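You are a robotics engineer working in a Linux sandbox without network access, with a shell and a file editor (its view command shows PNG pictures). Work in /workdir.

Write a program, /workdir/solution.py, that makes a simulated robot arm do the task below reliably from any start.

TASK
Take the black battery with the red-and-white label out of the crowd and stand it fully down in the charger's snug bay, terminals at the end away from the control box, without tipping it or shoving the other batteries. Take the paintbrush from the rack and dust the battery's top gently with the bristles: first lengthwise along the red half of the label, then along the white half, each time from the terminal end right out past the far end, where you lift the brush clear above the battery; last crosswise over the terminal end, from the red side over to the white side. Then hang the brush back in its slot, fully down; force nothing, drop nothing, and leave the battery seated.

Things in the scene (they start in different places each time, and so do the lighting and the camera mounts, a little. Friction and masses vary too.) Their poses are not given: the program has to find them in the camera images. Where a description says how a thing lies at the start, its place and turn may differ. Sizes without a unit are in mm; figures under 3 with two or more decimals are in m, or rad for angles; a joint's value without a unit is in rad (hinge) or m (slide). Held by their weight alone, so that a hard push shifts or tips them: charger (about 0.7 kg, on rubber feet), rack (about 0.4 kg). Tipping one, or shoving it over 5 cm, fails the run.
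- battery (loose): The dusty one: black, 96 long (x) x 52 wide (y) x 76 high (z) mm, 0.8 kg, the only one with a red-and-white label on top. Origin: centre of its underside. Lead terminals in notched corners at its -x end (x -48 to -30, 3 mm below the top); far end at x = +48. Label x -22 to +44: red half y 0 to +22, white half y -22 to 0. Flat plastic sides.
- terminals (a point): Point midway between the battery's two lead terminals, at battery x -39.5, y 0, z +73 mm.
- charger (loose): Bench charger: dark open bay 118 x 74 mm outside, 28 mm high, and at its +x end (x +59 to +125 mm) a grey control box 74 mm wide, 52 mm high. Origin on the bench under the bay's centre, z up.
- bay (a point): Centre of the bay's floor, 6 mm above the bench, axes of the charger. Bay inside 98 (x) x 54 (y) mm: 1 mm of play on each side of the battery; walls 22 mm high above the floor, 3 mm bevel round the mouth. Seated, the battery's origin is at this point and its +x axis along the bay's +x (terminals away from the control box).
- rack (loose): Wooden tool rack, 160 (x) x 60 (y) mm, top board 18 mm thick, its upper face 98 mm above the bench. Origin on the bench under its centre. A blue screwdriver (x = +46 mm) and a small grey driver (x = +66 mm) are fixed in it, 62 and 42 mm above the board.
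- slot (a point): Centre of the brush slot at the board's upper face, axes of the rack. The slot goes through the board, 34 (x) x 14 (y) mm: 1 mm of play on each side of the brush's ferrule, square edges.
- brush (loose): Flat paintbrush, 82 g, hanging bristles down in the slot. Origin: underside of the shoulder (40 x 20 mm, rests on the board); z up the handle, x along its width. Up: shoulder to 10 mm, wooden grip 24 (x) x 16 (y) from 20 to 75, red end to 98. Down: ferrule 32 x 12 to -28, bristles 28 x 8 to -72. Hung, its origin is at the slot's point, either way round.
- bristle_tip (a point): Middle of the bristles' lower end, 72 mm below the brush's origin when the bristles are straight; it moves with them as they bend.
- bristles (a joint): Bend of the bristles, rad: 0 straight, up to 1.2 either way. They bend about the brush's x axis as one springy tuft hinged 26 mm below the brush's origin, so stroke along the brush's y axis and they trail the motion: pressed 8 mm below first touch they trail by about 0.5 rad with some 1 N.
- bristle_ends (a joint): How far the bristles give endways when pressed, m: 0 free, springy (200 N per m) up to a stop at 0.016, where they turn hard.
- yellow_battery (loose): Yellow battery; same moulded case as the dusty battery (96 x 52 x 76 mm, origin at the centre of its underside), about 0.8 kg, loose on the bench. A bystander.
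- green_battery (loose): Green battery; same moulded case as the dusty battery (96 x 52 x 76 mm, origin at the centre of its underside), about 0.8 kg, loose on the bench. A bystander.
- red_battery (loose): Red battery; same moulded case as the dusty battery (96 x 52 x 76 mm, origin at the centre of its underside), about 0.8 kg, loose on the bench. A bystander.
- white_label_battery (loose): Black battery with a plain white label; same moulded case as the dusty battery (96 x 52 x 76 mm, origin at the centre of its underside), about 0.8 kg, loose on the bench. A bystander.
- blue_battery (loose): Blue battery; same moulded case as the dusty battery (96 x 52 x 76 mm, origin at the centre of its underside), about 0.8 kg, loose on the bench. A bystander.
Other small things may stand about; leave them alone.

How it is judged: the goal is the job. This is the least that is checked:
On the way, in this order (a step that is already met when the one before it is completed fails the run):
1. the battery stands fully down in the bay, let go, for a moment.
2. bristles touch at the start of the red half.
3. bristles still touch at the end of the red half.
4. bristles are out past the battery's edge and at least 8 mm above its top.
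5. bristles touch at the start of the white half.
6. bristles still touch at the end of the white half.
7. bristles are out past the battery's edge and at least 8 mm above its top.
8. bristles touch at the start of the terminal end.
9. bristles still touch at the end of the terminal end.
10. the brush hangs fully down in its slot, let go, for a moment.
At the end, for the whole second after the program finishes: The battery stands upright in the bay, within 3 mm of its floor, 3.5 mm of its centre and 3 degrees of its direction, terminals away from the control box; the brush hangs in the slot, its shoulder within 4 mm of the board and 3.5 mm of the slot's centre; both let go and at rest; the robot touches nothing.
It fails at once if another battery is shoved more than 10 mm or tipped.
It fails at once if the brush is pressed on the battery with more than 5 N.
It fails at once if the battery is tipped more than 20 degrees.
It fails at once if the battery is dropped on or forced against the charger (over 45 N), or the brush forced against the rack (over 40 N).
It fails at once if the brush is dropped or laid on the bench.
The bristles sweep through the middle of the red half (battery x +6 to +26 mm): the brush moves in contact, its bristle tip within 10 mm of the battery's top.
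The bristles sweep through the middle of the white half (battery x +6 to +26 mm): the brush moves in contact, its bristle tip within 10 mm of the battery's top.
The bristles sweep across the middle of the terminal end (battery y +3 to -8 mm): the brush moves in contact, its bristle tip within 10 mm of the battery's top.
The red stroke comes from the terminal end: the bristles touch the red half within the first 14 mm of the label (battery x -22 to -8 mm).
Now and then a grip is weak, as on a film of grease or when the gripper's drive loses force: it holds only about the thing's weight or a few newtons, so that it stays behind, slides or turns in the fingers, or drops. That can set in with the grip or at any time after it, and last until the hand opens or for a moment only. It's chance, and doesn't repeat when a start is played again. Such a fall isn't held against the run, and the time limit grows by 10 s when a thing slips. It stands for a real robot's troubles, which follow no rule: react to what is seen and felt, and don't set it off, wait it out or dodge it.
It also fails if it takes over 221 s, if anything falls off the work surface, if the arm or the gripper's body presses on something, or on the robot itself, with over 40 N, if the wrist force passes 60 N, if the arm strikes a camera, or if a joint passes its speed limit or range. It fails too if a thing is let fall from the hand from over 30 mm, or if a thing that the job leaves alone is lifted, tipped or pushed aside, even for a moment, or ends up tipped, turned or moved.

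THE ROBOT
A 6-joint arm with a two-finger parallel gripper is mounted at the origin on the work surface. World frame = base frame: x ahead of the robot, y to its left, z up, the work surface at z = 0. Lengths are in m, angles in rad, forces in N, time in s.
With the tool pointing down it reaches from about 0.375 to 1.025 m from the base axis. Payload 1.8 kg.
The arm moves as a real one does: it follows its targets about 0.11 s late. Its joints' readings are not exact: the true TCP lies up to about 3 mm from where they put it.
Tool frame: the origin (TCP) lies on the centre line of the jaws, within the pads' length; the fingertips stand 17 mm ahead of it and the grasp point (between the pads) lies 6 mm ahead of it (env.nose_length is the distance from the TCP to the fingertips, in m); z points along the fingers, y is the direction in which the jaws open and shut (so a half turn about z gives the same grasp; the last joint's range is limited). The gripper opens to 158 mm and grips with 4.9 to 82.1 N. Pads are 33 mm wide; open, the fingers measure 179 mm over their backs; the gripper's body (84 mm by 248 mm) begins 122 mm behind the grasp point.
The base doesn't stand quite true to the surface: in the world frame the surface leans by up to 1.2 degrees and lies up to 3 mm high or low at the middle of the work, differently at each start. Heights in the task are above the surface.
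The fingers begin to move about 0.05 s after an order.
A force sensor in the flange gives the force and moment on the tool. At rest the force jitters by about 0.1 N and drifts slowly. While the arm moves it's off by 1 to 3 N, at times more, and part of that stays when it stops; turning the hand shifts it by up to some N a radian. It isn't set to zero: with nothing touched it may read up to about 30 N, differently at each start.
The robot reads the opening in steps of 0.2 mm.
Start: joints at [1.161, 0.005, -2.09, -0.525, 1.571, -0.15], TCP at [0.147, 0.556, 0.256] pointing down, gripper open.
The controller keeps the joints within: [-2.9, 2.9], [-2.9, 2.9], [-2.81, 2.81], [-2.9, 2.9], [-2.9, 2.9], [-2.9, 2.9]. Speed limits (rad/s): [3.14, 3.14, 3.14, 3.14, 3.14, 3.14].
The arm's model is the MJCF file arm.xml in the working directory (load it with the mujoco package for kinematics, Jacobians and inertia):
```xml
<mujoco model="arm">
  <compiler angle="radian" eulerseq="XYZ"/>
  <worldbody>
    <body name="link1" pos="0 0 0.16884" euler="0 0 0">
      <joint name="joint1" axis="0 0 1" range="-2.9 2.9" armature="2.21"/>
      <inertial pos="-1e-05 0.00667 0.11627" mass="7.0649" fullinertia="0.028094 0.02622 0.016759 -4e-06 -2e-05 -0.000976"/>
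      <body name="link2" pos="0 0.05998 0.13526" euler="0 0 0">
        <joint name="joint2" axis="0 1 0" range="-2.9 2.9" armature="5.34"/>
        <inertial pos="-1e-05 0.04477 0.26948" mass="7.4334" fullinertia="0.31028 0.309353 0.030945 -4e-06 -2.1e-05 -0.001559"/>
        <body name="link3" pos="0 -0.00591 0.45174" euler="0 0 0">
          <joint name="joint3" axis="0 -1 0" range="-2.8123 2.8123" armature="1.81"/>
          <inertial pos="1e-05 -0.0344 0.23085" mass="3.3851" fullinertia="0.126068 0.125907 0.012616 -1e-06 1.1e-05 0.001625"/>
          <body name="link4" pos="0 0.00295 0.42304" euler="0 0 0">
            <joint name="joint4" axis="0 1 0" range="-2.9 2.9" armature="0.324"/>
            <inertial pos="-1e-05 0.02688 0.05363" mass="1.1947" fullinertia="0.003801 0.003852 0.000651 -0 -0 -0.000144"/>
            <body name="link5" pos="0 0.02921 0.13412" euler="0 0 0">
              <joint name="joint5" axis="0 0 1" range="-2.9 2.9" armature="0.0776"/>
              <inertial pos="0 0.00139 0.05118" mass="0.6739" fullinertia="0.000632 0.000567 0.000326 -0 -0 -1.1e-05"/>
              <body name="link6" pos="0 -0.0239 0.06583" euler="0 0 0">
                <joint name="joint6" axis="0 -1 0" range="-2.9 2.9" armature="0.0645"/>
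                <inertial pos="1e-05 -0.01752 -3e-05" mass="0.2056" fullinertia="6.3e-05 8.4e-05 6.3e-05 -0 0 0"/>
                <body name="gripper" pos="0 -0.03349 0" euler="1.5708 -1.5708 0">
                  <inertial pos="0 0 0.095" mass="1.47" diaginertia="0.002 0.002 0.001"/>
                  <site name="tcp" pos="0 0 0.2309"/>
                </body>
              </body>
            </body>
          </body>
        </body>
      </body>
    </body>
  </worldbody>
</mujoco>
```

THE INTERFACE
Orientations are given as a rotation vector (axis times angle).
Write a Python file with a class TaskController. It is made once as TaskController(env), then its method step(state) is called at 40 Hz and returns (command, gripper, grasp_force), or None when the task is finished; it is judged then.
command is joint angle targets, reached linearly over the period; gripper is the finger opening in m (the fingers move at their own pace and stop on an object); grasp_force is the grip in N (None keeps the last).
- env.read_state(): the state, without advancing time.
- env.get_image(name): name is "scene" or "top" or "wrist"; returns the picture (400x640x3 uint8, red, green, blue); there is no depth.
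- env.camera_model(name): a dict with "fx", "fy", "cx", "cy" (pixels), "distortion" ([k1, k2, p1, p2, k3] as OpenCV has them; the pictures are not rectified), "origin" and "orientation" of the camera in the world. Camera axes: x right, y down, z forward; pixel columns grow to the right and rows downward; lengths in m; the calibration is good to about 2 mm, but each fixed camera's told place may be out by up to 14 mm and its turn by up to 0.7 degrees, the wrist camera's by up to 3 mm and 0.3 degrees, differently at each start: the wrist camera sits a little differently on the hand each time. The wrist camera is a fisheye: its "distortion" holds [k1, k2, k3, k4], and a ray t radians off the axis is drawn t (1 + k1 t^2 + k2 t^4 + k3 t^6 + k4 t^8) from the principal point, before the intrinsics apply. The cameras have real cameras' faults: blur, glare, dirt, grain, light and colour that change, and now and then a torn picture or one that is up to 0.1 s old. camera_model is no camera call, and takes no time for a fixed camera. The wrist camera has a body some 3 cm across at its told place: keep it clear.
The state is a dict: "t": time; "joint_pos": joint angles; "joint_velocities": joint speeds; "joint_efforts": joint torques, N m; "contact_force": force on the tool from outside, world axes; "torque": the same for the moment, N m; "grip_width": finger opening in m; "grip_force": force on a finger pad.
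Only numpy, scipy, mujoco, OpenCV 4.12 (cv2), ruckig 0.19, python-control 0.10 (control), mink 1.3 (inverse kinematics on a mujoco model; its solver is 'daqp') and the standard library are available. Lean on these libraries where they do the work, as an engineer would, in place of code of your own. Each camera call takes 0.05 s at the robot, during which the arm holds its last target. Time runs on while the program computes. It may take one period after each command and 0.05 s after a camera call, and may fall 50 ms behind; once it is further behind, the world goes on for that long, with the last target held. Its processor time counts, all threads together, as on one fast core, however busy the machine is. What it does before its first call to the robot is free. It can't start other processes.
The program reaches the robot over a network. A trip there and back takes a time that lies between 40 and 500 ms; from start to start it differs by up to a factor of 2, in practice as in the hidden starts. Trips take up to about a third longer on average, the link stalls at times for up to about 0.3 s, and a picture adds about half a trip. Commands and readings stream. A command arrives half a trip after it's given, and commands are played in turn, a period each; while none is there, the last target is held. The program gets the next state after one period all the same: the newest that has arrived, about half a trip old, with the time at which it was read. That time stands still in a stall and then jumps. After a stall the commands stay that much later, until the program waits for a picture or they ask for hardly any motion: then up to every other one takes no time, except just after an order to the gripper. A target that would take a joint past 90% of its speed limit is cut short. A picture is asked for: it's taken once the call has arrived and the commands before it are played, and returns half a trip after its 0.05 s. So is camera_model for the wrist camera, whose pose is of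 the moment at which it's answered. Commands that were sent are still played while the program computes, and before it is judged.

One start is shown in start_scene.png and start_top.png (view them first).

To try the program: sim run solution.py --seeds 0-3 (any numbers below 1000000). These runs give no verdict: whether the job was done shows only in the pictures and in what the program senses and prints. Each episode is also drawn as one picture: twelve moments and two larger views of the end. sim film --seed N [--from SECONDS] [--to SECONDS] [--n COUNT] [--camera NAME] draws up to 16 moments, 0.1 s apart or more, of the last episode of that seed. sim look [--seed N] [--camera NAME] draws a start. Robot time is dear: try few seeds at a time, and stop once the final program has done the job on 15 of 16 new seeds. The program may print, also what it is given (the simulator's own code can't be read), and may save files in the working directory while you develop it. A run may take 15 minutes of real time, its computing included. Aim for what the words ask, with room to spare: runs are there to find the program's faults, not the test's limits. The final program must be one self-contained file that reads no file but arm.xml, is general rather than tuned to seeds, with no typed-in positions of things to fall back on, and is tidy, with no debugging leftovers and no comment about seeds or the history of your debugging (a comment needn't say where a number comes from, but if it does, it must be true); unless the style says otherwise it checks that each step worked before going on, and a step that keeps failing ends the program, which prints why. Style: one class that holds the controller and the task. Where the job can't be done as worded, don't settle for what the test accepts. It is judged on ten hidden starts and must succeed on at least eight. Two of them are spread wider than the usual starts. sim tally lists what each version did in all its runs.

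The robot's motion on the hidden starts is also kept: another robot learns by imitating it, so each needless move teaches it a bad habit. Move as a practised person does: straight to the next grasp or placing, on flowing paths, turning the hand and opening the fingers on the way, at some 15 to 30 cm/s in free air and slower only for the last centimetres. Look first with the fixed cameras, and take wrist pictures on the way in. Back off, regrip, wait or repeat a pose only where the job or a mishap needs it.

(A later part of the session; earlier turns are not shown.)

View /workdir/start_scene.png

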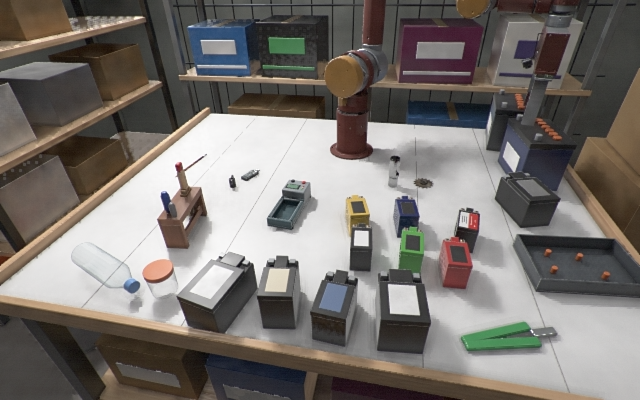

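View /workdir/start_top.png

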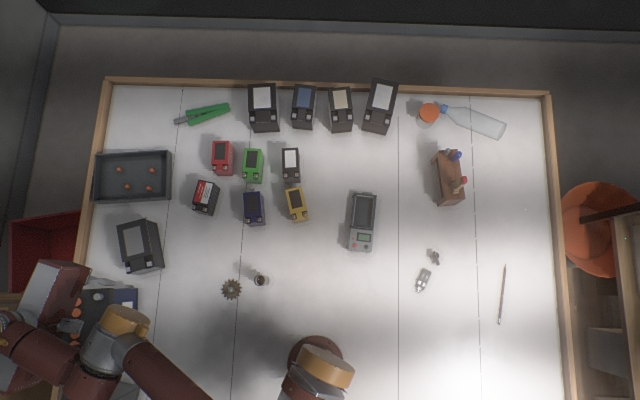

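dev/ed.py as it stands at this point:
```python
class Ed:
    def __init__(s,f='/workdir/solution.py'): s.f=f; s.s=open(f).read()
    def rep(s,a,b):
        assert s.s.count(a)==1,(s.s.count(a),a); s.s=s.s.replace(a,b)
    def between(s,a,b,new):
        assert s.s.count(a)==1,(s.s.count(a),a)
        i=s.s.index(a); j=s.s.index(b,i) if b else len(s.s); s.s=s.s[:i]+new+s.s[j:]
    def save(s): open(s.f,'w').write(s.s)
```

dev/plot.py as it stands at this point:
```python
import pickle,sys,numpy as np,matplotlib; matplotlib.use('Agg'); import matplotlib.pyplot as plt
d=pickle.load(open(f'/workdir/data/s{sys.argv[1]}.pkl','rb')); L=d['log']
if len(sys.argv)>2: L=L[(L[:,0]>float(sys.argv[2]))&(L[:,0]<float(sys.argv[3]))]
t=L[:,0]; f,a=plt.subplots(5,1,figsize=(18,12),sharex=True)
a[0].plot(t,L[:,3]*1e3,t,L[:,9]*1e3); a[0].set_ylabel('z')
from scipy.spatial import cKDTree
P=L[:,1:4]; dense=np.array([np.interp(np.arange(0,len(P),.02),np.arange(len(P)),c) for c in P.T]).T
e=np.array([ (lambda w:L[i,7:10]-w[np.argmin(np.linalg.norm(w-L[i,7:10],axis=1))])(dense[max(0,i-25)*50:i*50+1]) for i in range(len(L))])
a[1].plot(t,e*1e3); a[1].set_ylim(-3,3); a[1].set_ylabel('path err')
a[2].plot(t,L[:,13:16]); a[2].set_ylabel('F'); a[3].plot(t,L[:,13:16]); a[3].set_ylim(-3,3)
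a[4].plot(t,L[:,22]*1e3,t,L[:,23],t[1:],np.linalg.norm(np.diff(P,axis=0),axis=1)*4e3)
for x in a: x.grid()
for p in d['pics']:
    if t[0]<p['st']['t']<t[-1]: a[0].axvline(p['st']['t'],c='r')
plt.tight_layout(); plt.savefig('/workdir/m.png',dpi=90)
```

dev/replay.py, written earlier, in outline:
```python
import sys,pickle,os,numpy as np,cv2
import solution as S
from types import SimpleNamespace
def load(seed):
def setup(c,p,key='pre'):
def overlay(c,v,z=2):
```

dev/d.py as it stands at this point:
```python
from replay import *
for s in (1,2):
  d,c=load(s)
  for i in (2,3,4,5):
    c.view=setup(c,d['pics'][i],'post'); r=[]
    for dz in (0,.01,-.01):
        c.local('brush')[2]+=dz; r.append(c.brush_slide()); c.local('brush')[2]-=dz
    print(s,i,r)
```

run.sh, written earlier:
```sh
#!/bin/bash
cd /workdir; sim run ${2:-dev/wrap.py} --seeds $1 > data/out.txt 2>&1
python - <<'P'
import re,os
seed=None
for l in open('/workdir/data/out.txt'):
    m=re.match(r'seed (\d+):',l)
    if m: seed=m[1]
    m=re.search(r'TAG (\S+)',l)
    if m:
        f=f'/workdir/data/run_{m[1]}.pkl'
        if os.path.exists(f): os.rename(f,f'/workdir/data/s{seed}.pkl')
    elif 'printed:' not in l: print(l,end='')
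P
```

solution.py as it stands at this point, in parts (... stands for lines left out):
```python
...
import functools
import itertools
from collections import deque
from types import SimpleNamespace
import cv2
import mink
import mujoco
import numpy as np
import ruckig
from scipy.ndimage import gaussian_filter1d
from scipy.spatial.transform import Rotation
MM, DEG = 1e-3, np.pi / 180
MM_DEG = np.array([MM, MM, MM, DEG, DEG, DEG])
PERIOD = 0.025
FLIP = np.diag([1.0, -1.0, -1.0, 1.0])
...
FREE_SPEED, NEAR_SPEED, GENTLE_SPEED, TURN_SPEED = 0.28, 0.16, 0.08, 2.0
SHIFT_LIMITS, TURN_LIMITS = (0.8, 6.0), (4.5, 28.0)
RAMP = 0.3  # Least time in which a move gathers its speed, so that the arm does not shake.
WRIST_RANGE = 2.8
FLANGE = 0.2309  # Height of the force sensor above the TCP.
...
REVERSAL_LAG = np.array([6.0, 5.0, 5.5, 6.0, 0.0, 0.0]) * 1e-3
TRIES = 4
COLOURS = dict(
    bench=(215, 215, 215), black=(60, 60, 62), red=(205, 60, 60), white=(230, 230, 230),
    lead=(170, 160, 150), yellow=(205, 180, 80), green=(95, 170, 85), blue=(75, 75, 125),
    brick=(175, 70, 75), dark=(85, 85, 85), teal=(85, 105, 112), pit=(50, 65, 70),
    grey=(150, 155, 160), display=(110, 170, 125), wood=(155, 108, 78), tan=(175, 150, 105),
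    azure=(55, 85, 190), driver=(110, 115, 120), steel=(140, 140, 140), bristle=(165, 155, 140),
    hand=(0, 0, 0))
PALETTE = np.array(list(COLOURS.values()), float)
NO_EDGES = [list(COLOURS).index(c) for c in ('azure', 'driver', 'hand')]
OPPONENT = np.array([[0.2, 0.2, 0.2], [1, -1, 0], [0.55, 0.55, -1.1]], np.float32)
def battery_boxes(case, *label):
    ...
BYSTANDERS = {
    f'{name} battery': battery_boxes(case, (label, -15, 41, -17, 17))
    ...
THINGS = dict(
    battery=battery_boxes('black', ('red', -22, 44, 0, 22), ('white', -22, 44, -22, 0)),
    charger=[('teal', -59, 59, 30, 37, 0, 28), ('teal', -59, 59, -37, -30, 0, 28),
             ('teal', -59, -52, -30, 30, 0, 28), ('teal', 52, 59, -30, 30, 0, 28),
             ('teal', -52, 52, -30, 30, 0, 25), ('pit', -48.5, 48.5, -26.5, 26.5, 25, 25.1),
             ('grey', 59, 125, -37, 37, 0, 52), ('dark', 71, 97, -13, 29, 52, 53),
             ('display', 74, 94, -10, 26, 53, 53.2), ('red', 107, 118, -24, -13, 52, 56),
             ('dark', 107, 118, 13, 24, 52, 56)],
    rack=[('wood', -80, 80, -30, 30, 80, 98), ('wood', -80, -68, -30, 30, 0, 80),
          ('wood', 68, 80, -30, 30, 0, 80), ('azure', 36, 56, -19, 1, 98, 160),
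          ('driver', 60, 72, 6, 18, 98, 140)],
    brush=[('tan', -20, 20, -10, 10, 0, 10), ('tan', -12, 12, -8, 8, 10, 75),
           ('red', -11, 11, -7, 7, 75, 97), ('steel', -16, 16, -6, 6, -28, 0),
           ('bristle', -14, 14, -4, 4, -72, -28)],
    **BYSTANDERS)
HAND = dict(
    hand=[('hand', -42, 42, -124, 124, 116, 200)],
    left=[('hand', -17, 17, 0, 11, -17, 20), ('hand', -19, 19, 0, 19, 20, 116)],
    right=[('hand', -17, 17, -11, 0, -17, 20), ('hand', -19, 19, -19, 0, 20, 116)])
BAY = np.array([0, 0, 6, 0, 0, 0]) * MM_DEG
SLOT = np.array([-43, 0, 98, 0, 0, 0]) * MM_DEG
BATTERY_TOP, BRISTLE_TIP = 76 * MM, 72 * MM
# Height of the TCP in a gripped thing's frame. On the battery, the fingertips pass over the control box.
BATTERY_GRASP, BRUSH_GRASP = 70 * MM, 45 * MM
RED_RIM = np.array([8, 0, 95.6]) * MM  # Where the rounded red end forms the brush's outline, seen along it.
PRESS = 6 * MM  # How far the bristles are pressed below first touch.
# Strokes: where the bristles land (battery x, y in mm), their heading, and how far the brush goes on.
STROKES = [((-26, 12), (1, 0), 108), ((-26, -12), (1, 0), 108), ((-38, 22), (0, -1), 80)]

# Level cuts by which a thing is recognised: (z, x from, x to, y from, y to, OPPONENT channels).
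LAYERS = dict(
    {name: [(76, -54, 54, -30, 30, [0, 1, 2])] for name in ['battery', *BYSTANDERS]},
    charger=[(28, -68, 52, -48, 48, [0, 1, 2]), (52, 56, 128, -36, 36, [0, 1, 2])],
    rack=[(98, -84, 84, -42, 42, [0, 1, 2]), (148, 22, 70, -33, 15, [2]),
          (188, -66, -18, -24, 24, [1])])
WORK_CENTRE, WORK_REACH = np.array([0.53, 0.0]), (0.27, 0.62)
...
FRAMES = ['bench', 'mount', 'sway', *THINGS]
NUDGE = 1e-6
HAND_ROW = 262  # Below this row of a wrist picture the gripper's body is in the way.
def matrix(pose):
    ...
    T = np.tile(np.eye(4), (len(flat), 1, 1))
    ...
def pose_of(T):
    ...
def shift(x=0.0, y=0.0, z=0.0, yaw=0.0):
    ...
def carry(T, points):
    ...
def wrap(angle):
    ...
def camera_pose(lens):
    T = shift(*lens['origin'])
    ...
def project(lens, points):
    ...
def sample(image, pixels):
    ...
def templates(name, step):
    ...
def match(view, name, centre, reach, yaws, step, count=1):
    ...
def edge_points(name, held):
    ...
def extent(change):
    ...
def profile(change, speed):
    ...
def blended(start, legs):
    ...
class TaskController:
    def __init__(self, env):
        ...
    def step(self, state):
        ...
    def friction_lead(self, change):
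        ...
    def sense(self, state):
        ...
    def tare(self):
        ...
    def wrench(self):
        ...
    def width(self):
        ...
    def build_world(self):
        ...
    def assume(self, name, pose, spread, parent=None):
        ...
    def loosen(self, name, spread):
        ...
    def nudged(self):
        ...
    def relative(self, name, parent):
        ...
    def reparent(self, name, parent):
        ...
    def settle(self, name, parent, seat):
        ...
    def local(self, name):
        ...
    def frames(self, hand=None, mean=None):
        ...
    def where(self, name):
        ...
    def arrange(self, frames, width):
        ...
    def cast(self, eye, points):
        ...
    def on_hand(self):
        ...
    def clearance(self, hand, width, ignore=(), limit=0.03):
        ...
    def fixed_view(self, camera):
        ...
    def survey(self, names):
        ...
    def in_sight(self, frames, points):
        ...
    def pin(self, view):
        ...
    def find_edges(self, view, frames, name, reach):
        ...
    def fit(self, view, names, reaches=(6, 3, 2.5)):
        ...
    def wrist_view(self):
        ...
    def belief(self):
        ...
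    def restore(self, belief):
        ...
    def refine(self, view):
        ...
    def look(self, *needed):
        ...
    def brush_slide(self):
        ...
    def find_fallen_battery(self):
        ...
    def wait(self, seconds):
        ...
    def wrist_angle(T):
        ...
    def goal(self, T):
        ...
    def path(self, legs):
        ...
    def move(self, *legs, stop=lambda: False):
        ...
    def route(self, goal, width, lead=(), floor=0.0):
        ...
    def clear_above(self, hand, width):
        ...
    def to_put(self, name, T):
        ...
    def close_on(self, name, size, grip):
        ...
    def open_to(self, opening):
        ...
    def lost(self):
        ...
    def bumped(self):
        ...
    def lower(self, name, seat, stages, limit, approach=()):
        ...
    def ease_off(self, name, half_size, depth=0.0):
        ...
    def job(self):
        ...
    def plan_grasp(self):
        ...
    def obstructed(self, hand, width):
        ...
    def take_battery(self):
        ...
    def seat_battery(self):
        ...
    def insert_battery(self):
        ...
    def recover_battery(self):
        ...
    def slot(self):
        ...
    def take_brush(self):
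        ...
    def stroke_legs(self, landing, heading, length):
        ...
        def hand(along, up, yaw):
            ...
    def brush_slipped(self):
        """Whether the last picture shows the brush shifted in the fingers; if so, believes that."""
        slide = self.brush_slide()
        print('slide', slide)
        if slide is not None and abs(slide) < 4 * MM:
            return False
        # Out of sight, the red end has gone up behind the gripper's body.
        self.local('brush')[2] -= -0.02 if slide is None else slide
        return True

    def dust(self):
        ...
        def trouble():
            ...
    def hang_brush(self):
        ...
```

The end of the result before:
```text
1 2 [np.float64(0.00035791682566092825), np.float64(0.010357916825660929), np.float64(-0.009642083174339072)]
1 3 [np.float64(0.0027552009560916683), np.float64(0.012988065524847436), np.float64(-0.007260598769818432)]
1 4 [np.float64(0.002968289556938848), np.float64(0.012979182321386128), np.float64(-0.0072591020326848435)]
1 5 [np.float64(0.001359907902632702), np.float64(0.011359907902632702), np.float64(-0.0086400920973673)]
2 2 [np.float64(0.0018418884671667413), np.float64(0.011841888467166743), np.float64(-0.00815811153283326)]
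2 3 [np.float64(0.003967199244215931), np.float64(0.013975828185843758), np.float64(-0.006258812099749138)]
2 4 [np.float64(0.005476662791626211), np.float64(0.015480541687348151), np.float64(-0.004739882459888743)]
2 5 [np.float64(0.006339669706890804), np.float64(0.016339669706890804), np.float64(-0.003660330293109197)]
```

```bash
cd /workdir/dev; python - <<'E'
from ed import Ed
e=Ed(); rep,between=e.rep,e.between
rep("[8, 0, 95.6]","[6.5, 0, 95.6]")
rep("abs(slide) < 4 * MM:\n            return False","abs(slide) < 5 * MM:\n            return False")
e.save()
E
cd ..; dev/run.sh 3-6 | cut -c1-200; python dev/plot.py 3
```

View /workdir/m.png

```text
seed 3: ran (40.84 s, 1.62 s of it while the program computed)
  peaks (forces smoothed over 0.04 s; joint_speed as a share of its limit): {'wrist_N': 16.92, 'joint_speed': 0.69}
      look t=5.3 [('battery', 0.78)] None bench [ 0.58  0.03 -0.53] mount [ 0.01 -0.15 -0.21  0.04 -0.    0.  ]
      look t=10.0 [('battery', 0.87), ('charger', 0.77)] None bench [ 2.88 -0.14 -0.64] mount [ 0.06  0.71 -1.04  0.08 -0.    0.09] battery [ -0.03  -0.   -68.3   -0.18  -0.01 -90.04]
    battery height 0.015870403795636184 [-2.25  2.15  5.58  0.56  0.67  0.01]
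    side [-0.09  0.26]
    battery height -0.0024007364638107573 [-3.1   1.04  5.53  0.44  0.82  0.1 ]
      look t=19.2 [('rack', 1.0)] None bench [ 2.57  0.15 -0.8 ] mount [ 0.76  0.69 -0.93  0.   -0.06 -0.  ] battery [-0.4   0.16  6.   -0.01 -0.01  0.24]
    hung slide -0.003669547032620279
      look t=23.9 [('battery', 0.79)] None bench [ 2.64  0.15 -0.73] mount [ 0.65  0.64 -0.95 -0.01 -0.07 -0.05] battery [-0.53  0.51  6.   -0.02 -0.01  0.4 ] brush [ -0.2    0.   -44.9    0.     0.08
    slide -0.0030009416117579043
    strokes 0.17876957796405257 [(np.float64(1.39), np.float64(-5.3)), (np.float64(1.02), np.float64(-5.3)), (np.float64(1.18), np.float64(-5.6))] 1.926184536670553
      look t=34.1 [('rack', 1.0)] None bench [ 2.62  0.14 -0.85] mount [ 0.62  0.61 -0.96 -0.06 -0.06 -0.09] battery [-0.71  0.57  6.   -0.03 -0.02  0.47] brush [ -0.37   0.   -45.23   0.    -0.05   0
    slide -0.0007515085207829409
    brush height 1.5324693840371162e-05 [-0.8   0.97  2.9   0.27  0.16 -0.01]
seed 4: ran (54.51 s, 1.62 s of it while the program computed)
  peaks (forces smoothed over 0.04 s; joint_speed as a share of its limit): {'wrist_N': 18.02, 'joint_speed': 0.66}
      look t=5.1 [('battery', 0.75)] None bench [0.46 0.03 0.07] mount [ 0.06 -0.02 -0.17 -0.01 -0.01 -0.01]
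      look t=10.0 [('battery', 0.91), ('charger', 0.68)] None bench [ 1.16 -0.02  0.09] mount [-0.01  1.07 -0.41  0.01 -0.13  0.07] battery [  0.77  -0.   -69.92  -0.18   0.   -90.03]
    battery height 0.019703685365598148 [-1.74  1.06  4.98  0.26  0.47 -0.02]
    side [-0.41  0.24]
    battery height 0.01936127402736687 [-8.54  2.45 14.82  0.55  2.27 -0.11]
    side [-0.49  0.21]
    battery height 0.019262192124499027 [-10.42   2.54  18.07   0.53   2.76  -0.14]
    side [-0.47  0.19]
    battery height 0.01922258276358522 [-11.51   2.79  19.97   0.6    3.07  -0.16]
    side [-0.44  0.18]
    battery height 0.019207403699178408 [-11.82   2.75  20.58   0.62   3.15  -0.16]
    side [-0.44  0.16]
    battery height 0.019205746748379857 [-11.8    2.81  20.65   0.63   3.16  -0.16]
    side [-0.44  0.15]
      look t=18.1 [('battery', 0.88), ('charger', 0.69)] None bench [ 1.31 -0.05  0.13] mount [-0.01  1.09 -0.47  0.01 -0.16  0.09] battery [  0.76  -0.   -69.81  -0.25   0.   -90.04]
    battery height 0.02145656985660659 [-1.14  1.    4.58  0.29  0.25 -0.  ]
    side [-0.19  0.16]
    battery height 0.0016615181536696767 [-1.6   2.81  4.62  0.91  0.41  0.1 ]
      look t=26.7 [('rack', 0.99)] None bench [ 2.08 -0.23  0.34] mount [ 0.29  0.99 -0.75 -0.16 -0.18 -0.02] battery [-0.2  -0.04  6.    0.   -0.02 -0.18]
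    hung slide -0.013272506816928795
      look t=31.6 [('battery', 0.65)] None bench [ 2.22 -0.27  0.39] mount [ 0.1   0.97 -0.81 -0.16 -0.15 -0.07] battery [-0.28  0.2   6.   -0.01 -0.02 -0.16] brush [ -0.32   0.   -44.61   0.     0.06
    slide -0.002497095911206755
    strokes -0.059783824257375606 [(np.float64(1.07), np.float64(-5.4)), (np.float64(1.08), np.float64(-5.4)), (np.float64(0.88), np.float64(-5.2))] 2.194048613619803
      look t=42.2 [('rack', 1.0)] None bench [ 2.21 -0.29  0.36] mount [ 0.07  0.96 -0.81 -0.17 -0.15 -0.09] battery [-0.37  0.04  6.   -0.   -0.02 -0.14] brush [ -0.39   0.   -44.59   0.     0.03   0
    slide -0.002761764124789353
    brush height 0.0278597549922949 [ 0.52  0.79  3.18  0.21  0.1  -0.01]
    side [-1.89 -1.21]
    brush height 0.02781893098227818 [ 0.32  0.3   2.67  0.17  0.08 -0.  ]
    side [-1.34  0.19]
    brush height 0.027726340091507526 [ 1.2  -0.6   5.73 -0.19 -0.25 -0.01]
    side [-1.39  2.2 ]
    brush height 0.027884355251566642 [-0.91  1.12  2.74  0.33  0.45 -0.01]
    side [-1.66 -0.19]
    brush height -1.1833410002770606e-05 [ 0.4   0.81  2.67  0.37  0.18 -0.02]
seed 5: ran (51.33 s, 1.55 s of it while the program computed)
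  peaks (forces smoothed over 0.04 s; joint_speed as a share of its limit): {'wrist_N': 24.47, 'joint_speed': 0.67}
      look t=4.8 [('battery', 0.81)] None bench [ 0.23 -0.09 -0.12] mount [ 0.04 -0.01 -0.08  0.01 -0.01 -0.  ]
      look t=9.4 [('battery', 0.92), ('charger', 0.85)] None bench [ 1.01  0.19 -0.3 ] mount [ 0.07  1.45 -0.37 -0.03 -0.05  0.01] battery [  0.6   -0.01 -67.99   0.26   0.01 -90.01]
    battery height 0.017376097177468557 [-1.83  0.97  6.06  0.36  0.79 -0.12]
    side [ 0.17 -0.05]
    battery height 0.017904971325698696 [-1.68  1.26  5.26  0.41  0.63 -0.07]
    side [ 0.31 -0.05]
    battery height 0.01857354322095079 [-1.63  1.13  5.1   0.37  0.6  -0.1 ]
    side [0.29 0.05]
    battery height 0.018497217705105762 [-2.58 -0.34  4.58 -0.05  0.85 -0.05]
    side [ 0.01 -0.28]
    battery height 0.017964289692424317 [-2.52  0.38  6.03  0.23  0.87 -0.11]
    side [0.33 0.1 ]
    battery height 0.01813464855201466 [-0.96  0.84  4.95  0.35  0.47 -0.07]
    side [ 0.3  -0.06]
      look t=22.2 [('battery', 0.92), ('charger', 0.75)] None bench [ 1.04  0.33 -0.35] mount [ 0.06  1.49 -0.37 -0.05 -0.06  0.02] battery [  0.94  -0.01 -67.34   0.41   0.01 -90.01]
    battery height -0.0003679783959247519 [-1.18  2.4   4.59  0.8   0.47  0.09]
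      look t=29.3 [('rack', 0.99)] None bench [ 0.82  0.51 -0.05] mount [-0.65  1.52 -0.28 -0.05 -0.1   0.04] battery [-0.44  0.41  5.99 -0.02 -0.02 -0.07]
    hung slide -0.011640824693010617
      look t=34.2 [('battery', 0.74)] None bench [1.05 0.48 0.05] mount [-0.96  1.52 -0.36  0.01 -0.09  0.02] battery [-0.77  0.74  5.99 -0.03 -0.03  0.29] brush [ -0.39   0.   -44.63   0.     0.12   
    slide -0.0035130268348312573
    strokes -0.03215659448239716 [(np.float64(1.26), np.float64(-5.3)), (np.float64(1.23), np.float64(-5.4)), (np.float64(1.33), np.float64(-5.2))] 1.9895310761147875
      look t=44.8 [('rack', 0.99)] None bench [1.07 0.49 0.1 ] mount [-1.25  1.52 -0.37 -0.01 -0.09  0.01] battery [-0.77  0.75  5.98 -0.03 -0.03  0.33] brush [ -0.68   0.   -44.6    0.     0.16   0. 
    slide -0.0022527119302663593
    brush height -0.00021898960105329324 [-0.51  0.31  2.76  0.13  0.16  0.  ]
seed 6: ran (51.87 s, 1.71 s of it while the program computed)
  peaks (forces smoothed over 0.04 s; joint_speed as a share of its limit): {'wrist_N': 25.45, 'joint_speed': 0.67}
      look t=4.6 [('battery', 0.84)] None bench [1.25 0.13 0.18] mount [-0.01 -0.08 -0.45 -0.02 -0.01 -0.01]
      look t=9.2 [('battery', 0.92), ('charger', 0.79)] None bench [ 3.01 -0.02  0.14] mount [ 0.08  1.91 -1.08 -0.01 -0.06  0.07] battery [  0.36  -0.01 -68.8   -0.2    0.01 -90.04]
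    battery height 0.017741162954331192 [-2.07  0.89  4.57  0.39  0.66 -0.05]
    side [0.06 0.03]
    battery height 0.01712558933327222 [-3.33 -0.01  5.01  0.21  0.92  0.07]
    side [-0.51 -0.93]
    battery height 0.017823172210681866 [-1.44  1.16  4.8   0.37  0.61 -0.09]
    side [0.67 0.26]
    battery height 0.01854972709452831 [-1.8   1.29  5.47  0.46  0.76 -0.1 ]
    side [0.59 0.48]
    battery height 0.0182085315957724 [-0.25  1.95  7.3   0.45  0.19 -0.08]
    side [0.38 0.29]
    battery height 0.01769652764458314 [-2.83  1.32  5.85  0.39  1.1  -0.14]
    side [0.42 0.15]
      look t=21.8 [('battery', 0.92), ('charger', 0.74)] None bench [ 3.39 -0.01  0.19] mount [ 0.09  1.96 -1.21  0.02 -0.08  0.15] battery [  0.62  -0.01 -68.28  -0.21  -0.   -90.07]
    battery height 0.016653888659443367 [-2.18 -0.26  5.57  0.12  0.66 -0.04]
    side [-0.44 -0.42]
    battery height -0.00026483709269891145 [ 3.54  1.04  4.54  0.55 -1.13  0.2 ]
      look t=30.4 [('rack', 0.92)] None bench [3.43 0.01 0.23] mount [-0.24  1.96 -1.23 -0.   -0.1   0.06] battery [ 0.15  0.34  6.   -0.01  0.01 -0.04]
    hung slide -0.004654444680847098
      look t=35.1 [('battery', 0.63)] None bench [3.51 0.01 0.31] mount [-0.6   1.91 -1.27  0.01 -0.1  -0.  ] battery [-0.06  0.58  5.99 -0.02  0.01  0.02] brush [ -0.37   0.   -44.74   0.     0.1    
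    slide -0.0032441924927407
    strokes 0.17834613965204438 [(np.float64(0.88), np.float64(-5.4)), (np.float64(0.92), np.float64(-5.4)), (np.float64(0.54), np.float64(-5.8))] 2.230786872223743
      look t=45.4 [('rack', 0.98)] None bench [3.45 0.02 0.29] mount [-0.85  1.9  -1.25 -0.01 -0.11 -0.05] battery [-0.02  0.51  5.99 -0.02  0.01  0.  ] brush [ -0.64   0.   -44.88   0.     0.09   0. 
    slide -0.0032750112596858436
    brush height 1.3196370001924973e-05 [-0.4   1.54  3.12  0.35  0.25 -0.  ]
seed 3 drawn, picture: /workdir/pics/film_14_3.png
seed 4 drawn, picture: /workdir/pics/film_14_4.png
seed 5 drawn, picture: /workdir/pics/film_14_5.png
seed 6 drawn, picture: /workdir/pics/film_14_6.png
4 run
```

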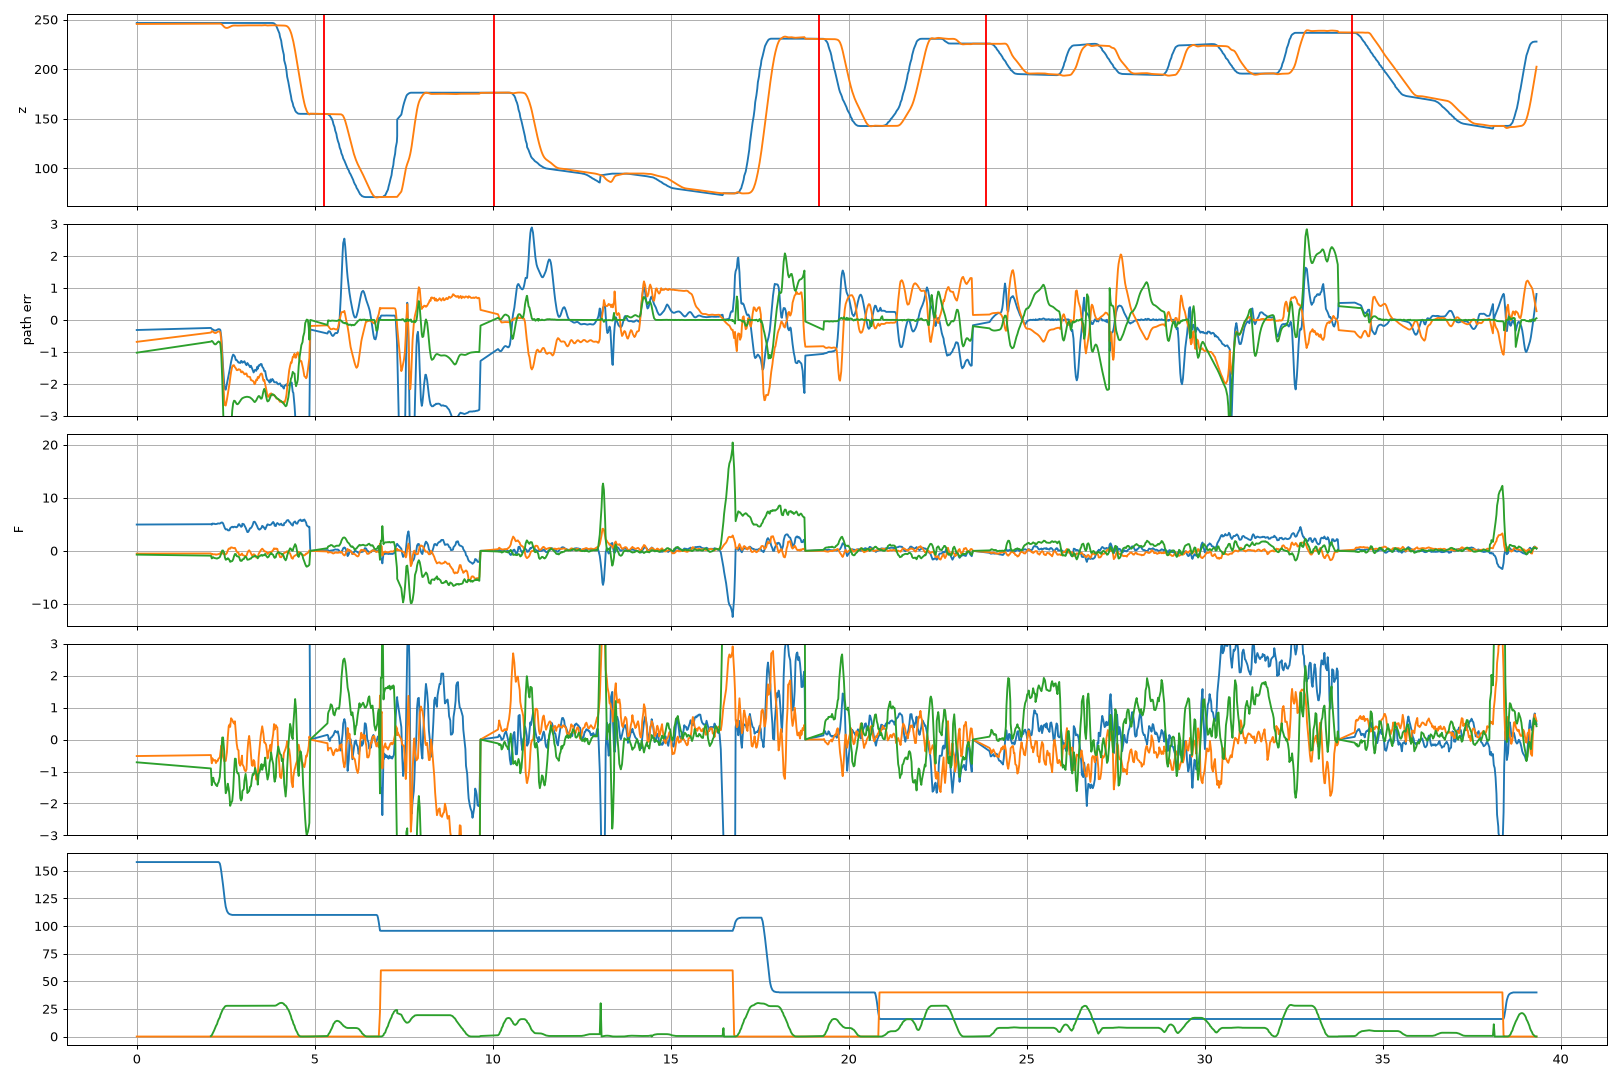

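```bash
cd /workdir; cat > dev/d.py <<'E'
from replay import *
from scipy.signal import find_peaks
for s in (1,2,3,4,5,6):
  d,c=load(s); L=d['log']; print('seed',s)
  P=[p for p in d['pics'] if p['pre'][2]['battery']=='hand']
  for i in find_peaks(L[:,15],height=6,prominence=4)[0]:
    ps=[p for p in P if p['st']['t']<L[i,0]]
    if not ps or L[i,23]<20 or L[i,22]<.09 or L[i,9]>.11: continue
    p=ps[-1]; setup(c,p,'post'); base=L[(L[:,0]>p['st']['t'])][:4,16:22].mean(0)
    w=L[i-2:i+1,16:22].mean(0)-base; c.hand=S.matrix(L[i-1,7:13]); F=c.frames(); B=F['battery']; o=[]
    for dz in (0,.033,.06):
        fl=(c.hand@S.shift(z=.2309+dz))[:3,3]; f=B[:3,:3].T@w[:3]; m=B[:3,:3].T@(w[3:]+np.cross(fl-B[:3,3],w[:3])); o.append((np.array([-m[1],m[0]])/f[2]*1e3).round())
    print(' ',round(L[i,0],2),f.round(1),*o,'mz',m[2].round(2),'rel',S.pose_of(np.linalg.inv(F['charger'])@B)/S.MM_DEG)
E
python dev/d.py; python dev/plot.py 5 10.5 27
```

View /workdir/m.png

```text
seed 1
  18.58 [ 7.3 -8.7 22.5] [ 46. -17.] [35. -5.] [26.  5.] mz -0.12 rel [ 0.06  4.18  6.96  0.17  0.01 -0.02]
seed 2
  17.2 [11.4  5.  24.2] [ 25. -16.] [ 10. -23.] [ -3. -28.] mz -0.05 rel [ 0.35  2.23  5.09  0.07  0.11 -0.01]
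seed 3
  13.1 [ 6.1 -4.1 13. ] [-8.  5.] [-23.  15.] [-36.  23.] mz -0.06 rel [-1.02  0.33 21.29  0.02  0.18 -0.06]
  16.74 [12.1 -3.2 20.8] [-24. -27.] [-44. -22.] [-59. -18.] mz 0.29 rel [-0.56 -0.39  3.3   0.08  0.14  0.06]
seed 4
  15.85 [11.9  0.4 20.8] [-18.  -1.] [-37.  -2.] [-52.  -2.] mz -0.13 rel [-0.89 -0.1  25.21  0.11  0.14  0.03]
  20.32 [ 2.8 -2.4 10.3] [ 1. 15.] [-8. 22.] [-15.  29.] mz -0.04 rel [-1.57  0.02 26.69 -0.12  0.21 -0.09]
  24.02 [ 8.9 -3.9 16.6] [41. 11.] [24. 19.] [ 9. 25.] mz 0.05 rel [ 1.54 -0.16  7.51  0.    0.04 -0.02]
seed 5
  12.19 [13.8 -2.4 27.4] [18. 13.] [ 2. 16.] [-12.  18.] mz -0.22 rel [-1.55 -1.23 22.86 -0.08  0.27  0.02]
  13.82 [ 9.9 -2.9 21. ] [12. 10.] [-3. 15.] [-16.  19.] mz -0.29 rel [-3.01 -0.59 23.36 -0.12  0.3  -0.16]
  15.32 [10.4 -2.3 21. ] [10. 10.] [-6. 14.] [-20.  17.] mz -0.32 rel [-3.48  0.84 24.09  0.09  0.27 -0.12]
  16.88 [11.3  0.6 20.3] [-4.  3.] [-23.   2.] [-38.   1.] mz -0.16 rel [-3.84  0.58 24.06  0.13  0.23 -0.02]
  18.52 [13.  -2.  28.9] [18.  9.] [ 4. 12.] [-9. 14.] mz -0.15 rel [-5.22  0.15 23.34 -0.05  0.43 -0.01]
  20.09 [12.5 -2.4 23.6] [12.  9.] [-6. 13.] [-20.  16.] mz -0.32 rel [-5.27  0.33 23.42 -0.01  0.27 -0.05]
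  26.57 [ 7.7 -1.4 17.8] [ 58. -23.] [ 43. -21.] [ 32. -18.] mz 0.19 rel [-0.25 -0.32  5.44  0.02  0.06  0.09]
seed 6
  12.21 [13.9 -6.6 24.8] [ 0. 11.] [-18.  19.] [-34.  26.] mz -0.22 rel [-1.46  0.27 22.65  0.02  0.25 -0.09]
  13.83 [ 9.6 -1.6 15.4] [-27.  -9.] [-48.  -6.] [-65.  -3.] mz 0.12 rel [-3.08 -0.14 22.68  0.24  0.22  0.22]
  15.63 [ 4.7 -3.3 10.9] [25. 25.] [11. 35.] [-1. 43.] mz -0.18 rel [-1.14  0.99 23.55 -0.01  0.18 -0.09]
  17.36 [ 8.8 -5.8 19.4] [24. 23.] [ 9. 33.] [-3. 41.] mz -0.32 rel [-2.59  1.64 23.89  0.07  0.25 -0.12]
  19.56 [15.2 -5.7 28.4] [17. 11.] [-1. 18.] [-16.  23.] mz -0.3 rel [-4.62  1.44 23.12  0.22  0.29  0.04]
  24.82 [13.8 -3.9 25.3] [-20.  -0.] [-38.   5.] [-52.   9.] mz -0.08 rel [-2.8   0.88 22.01  0.18  0.41 -0.01]
```

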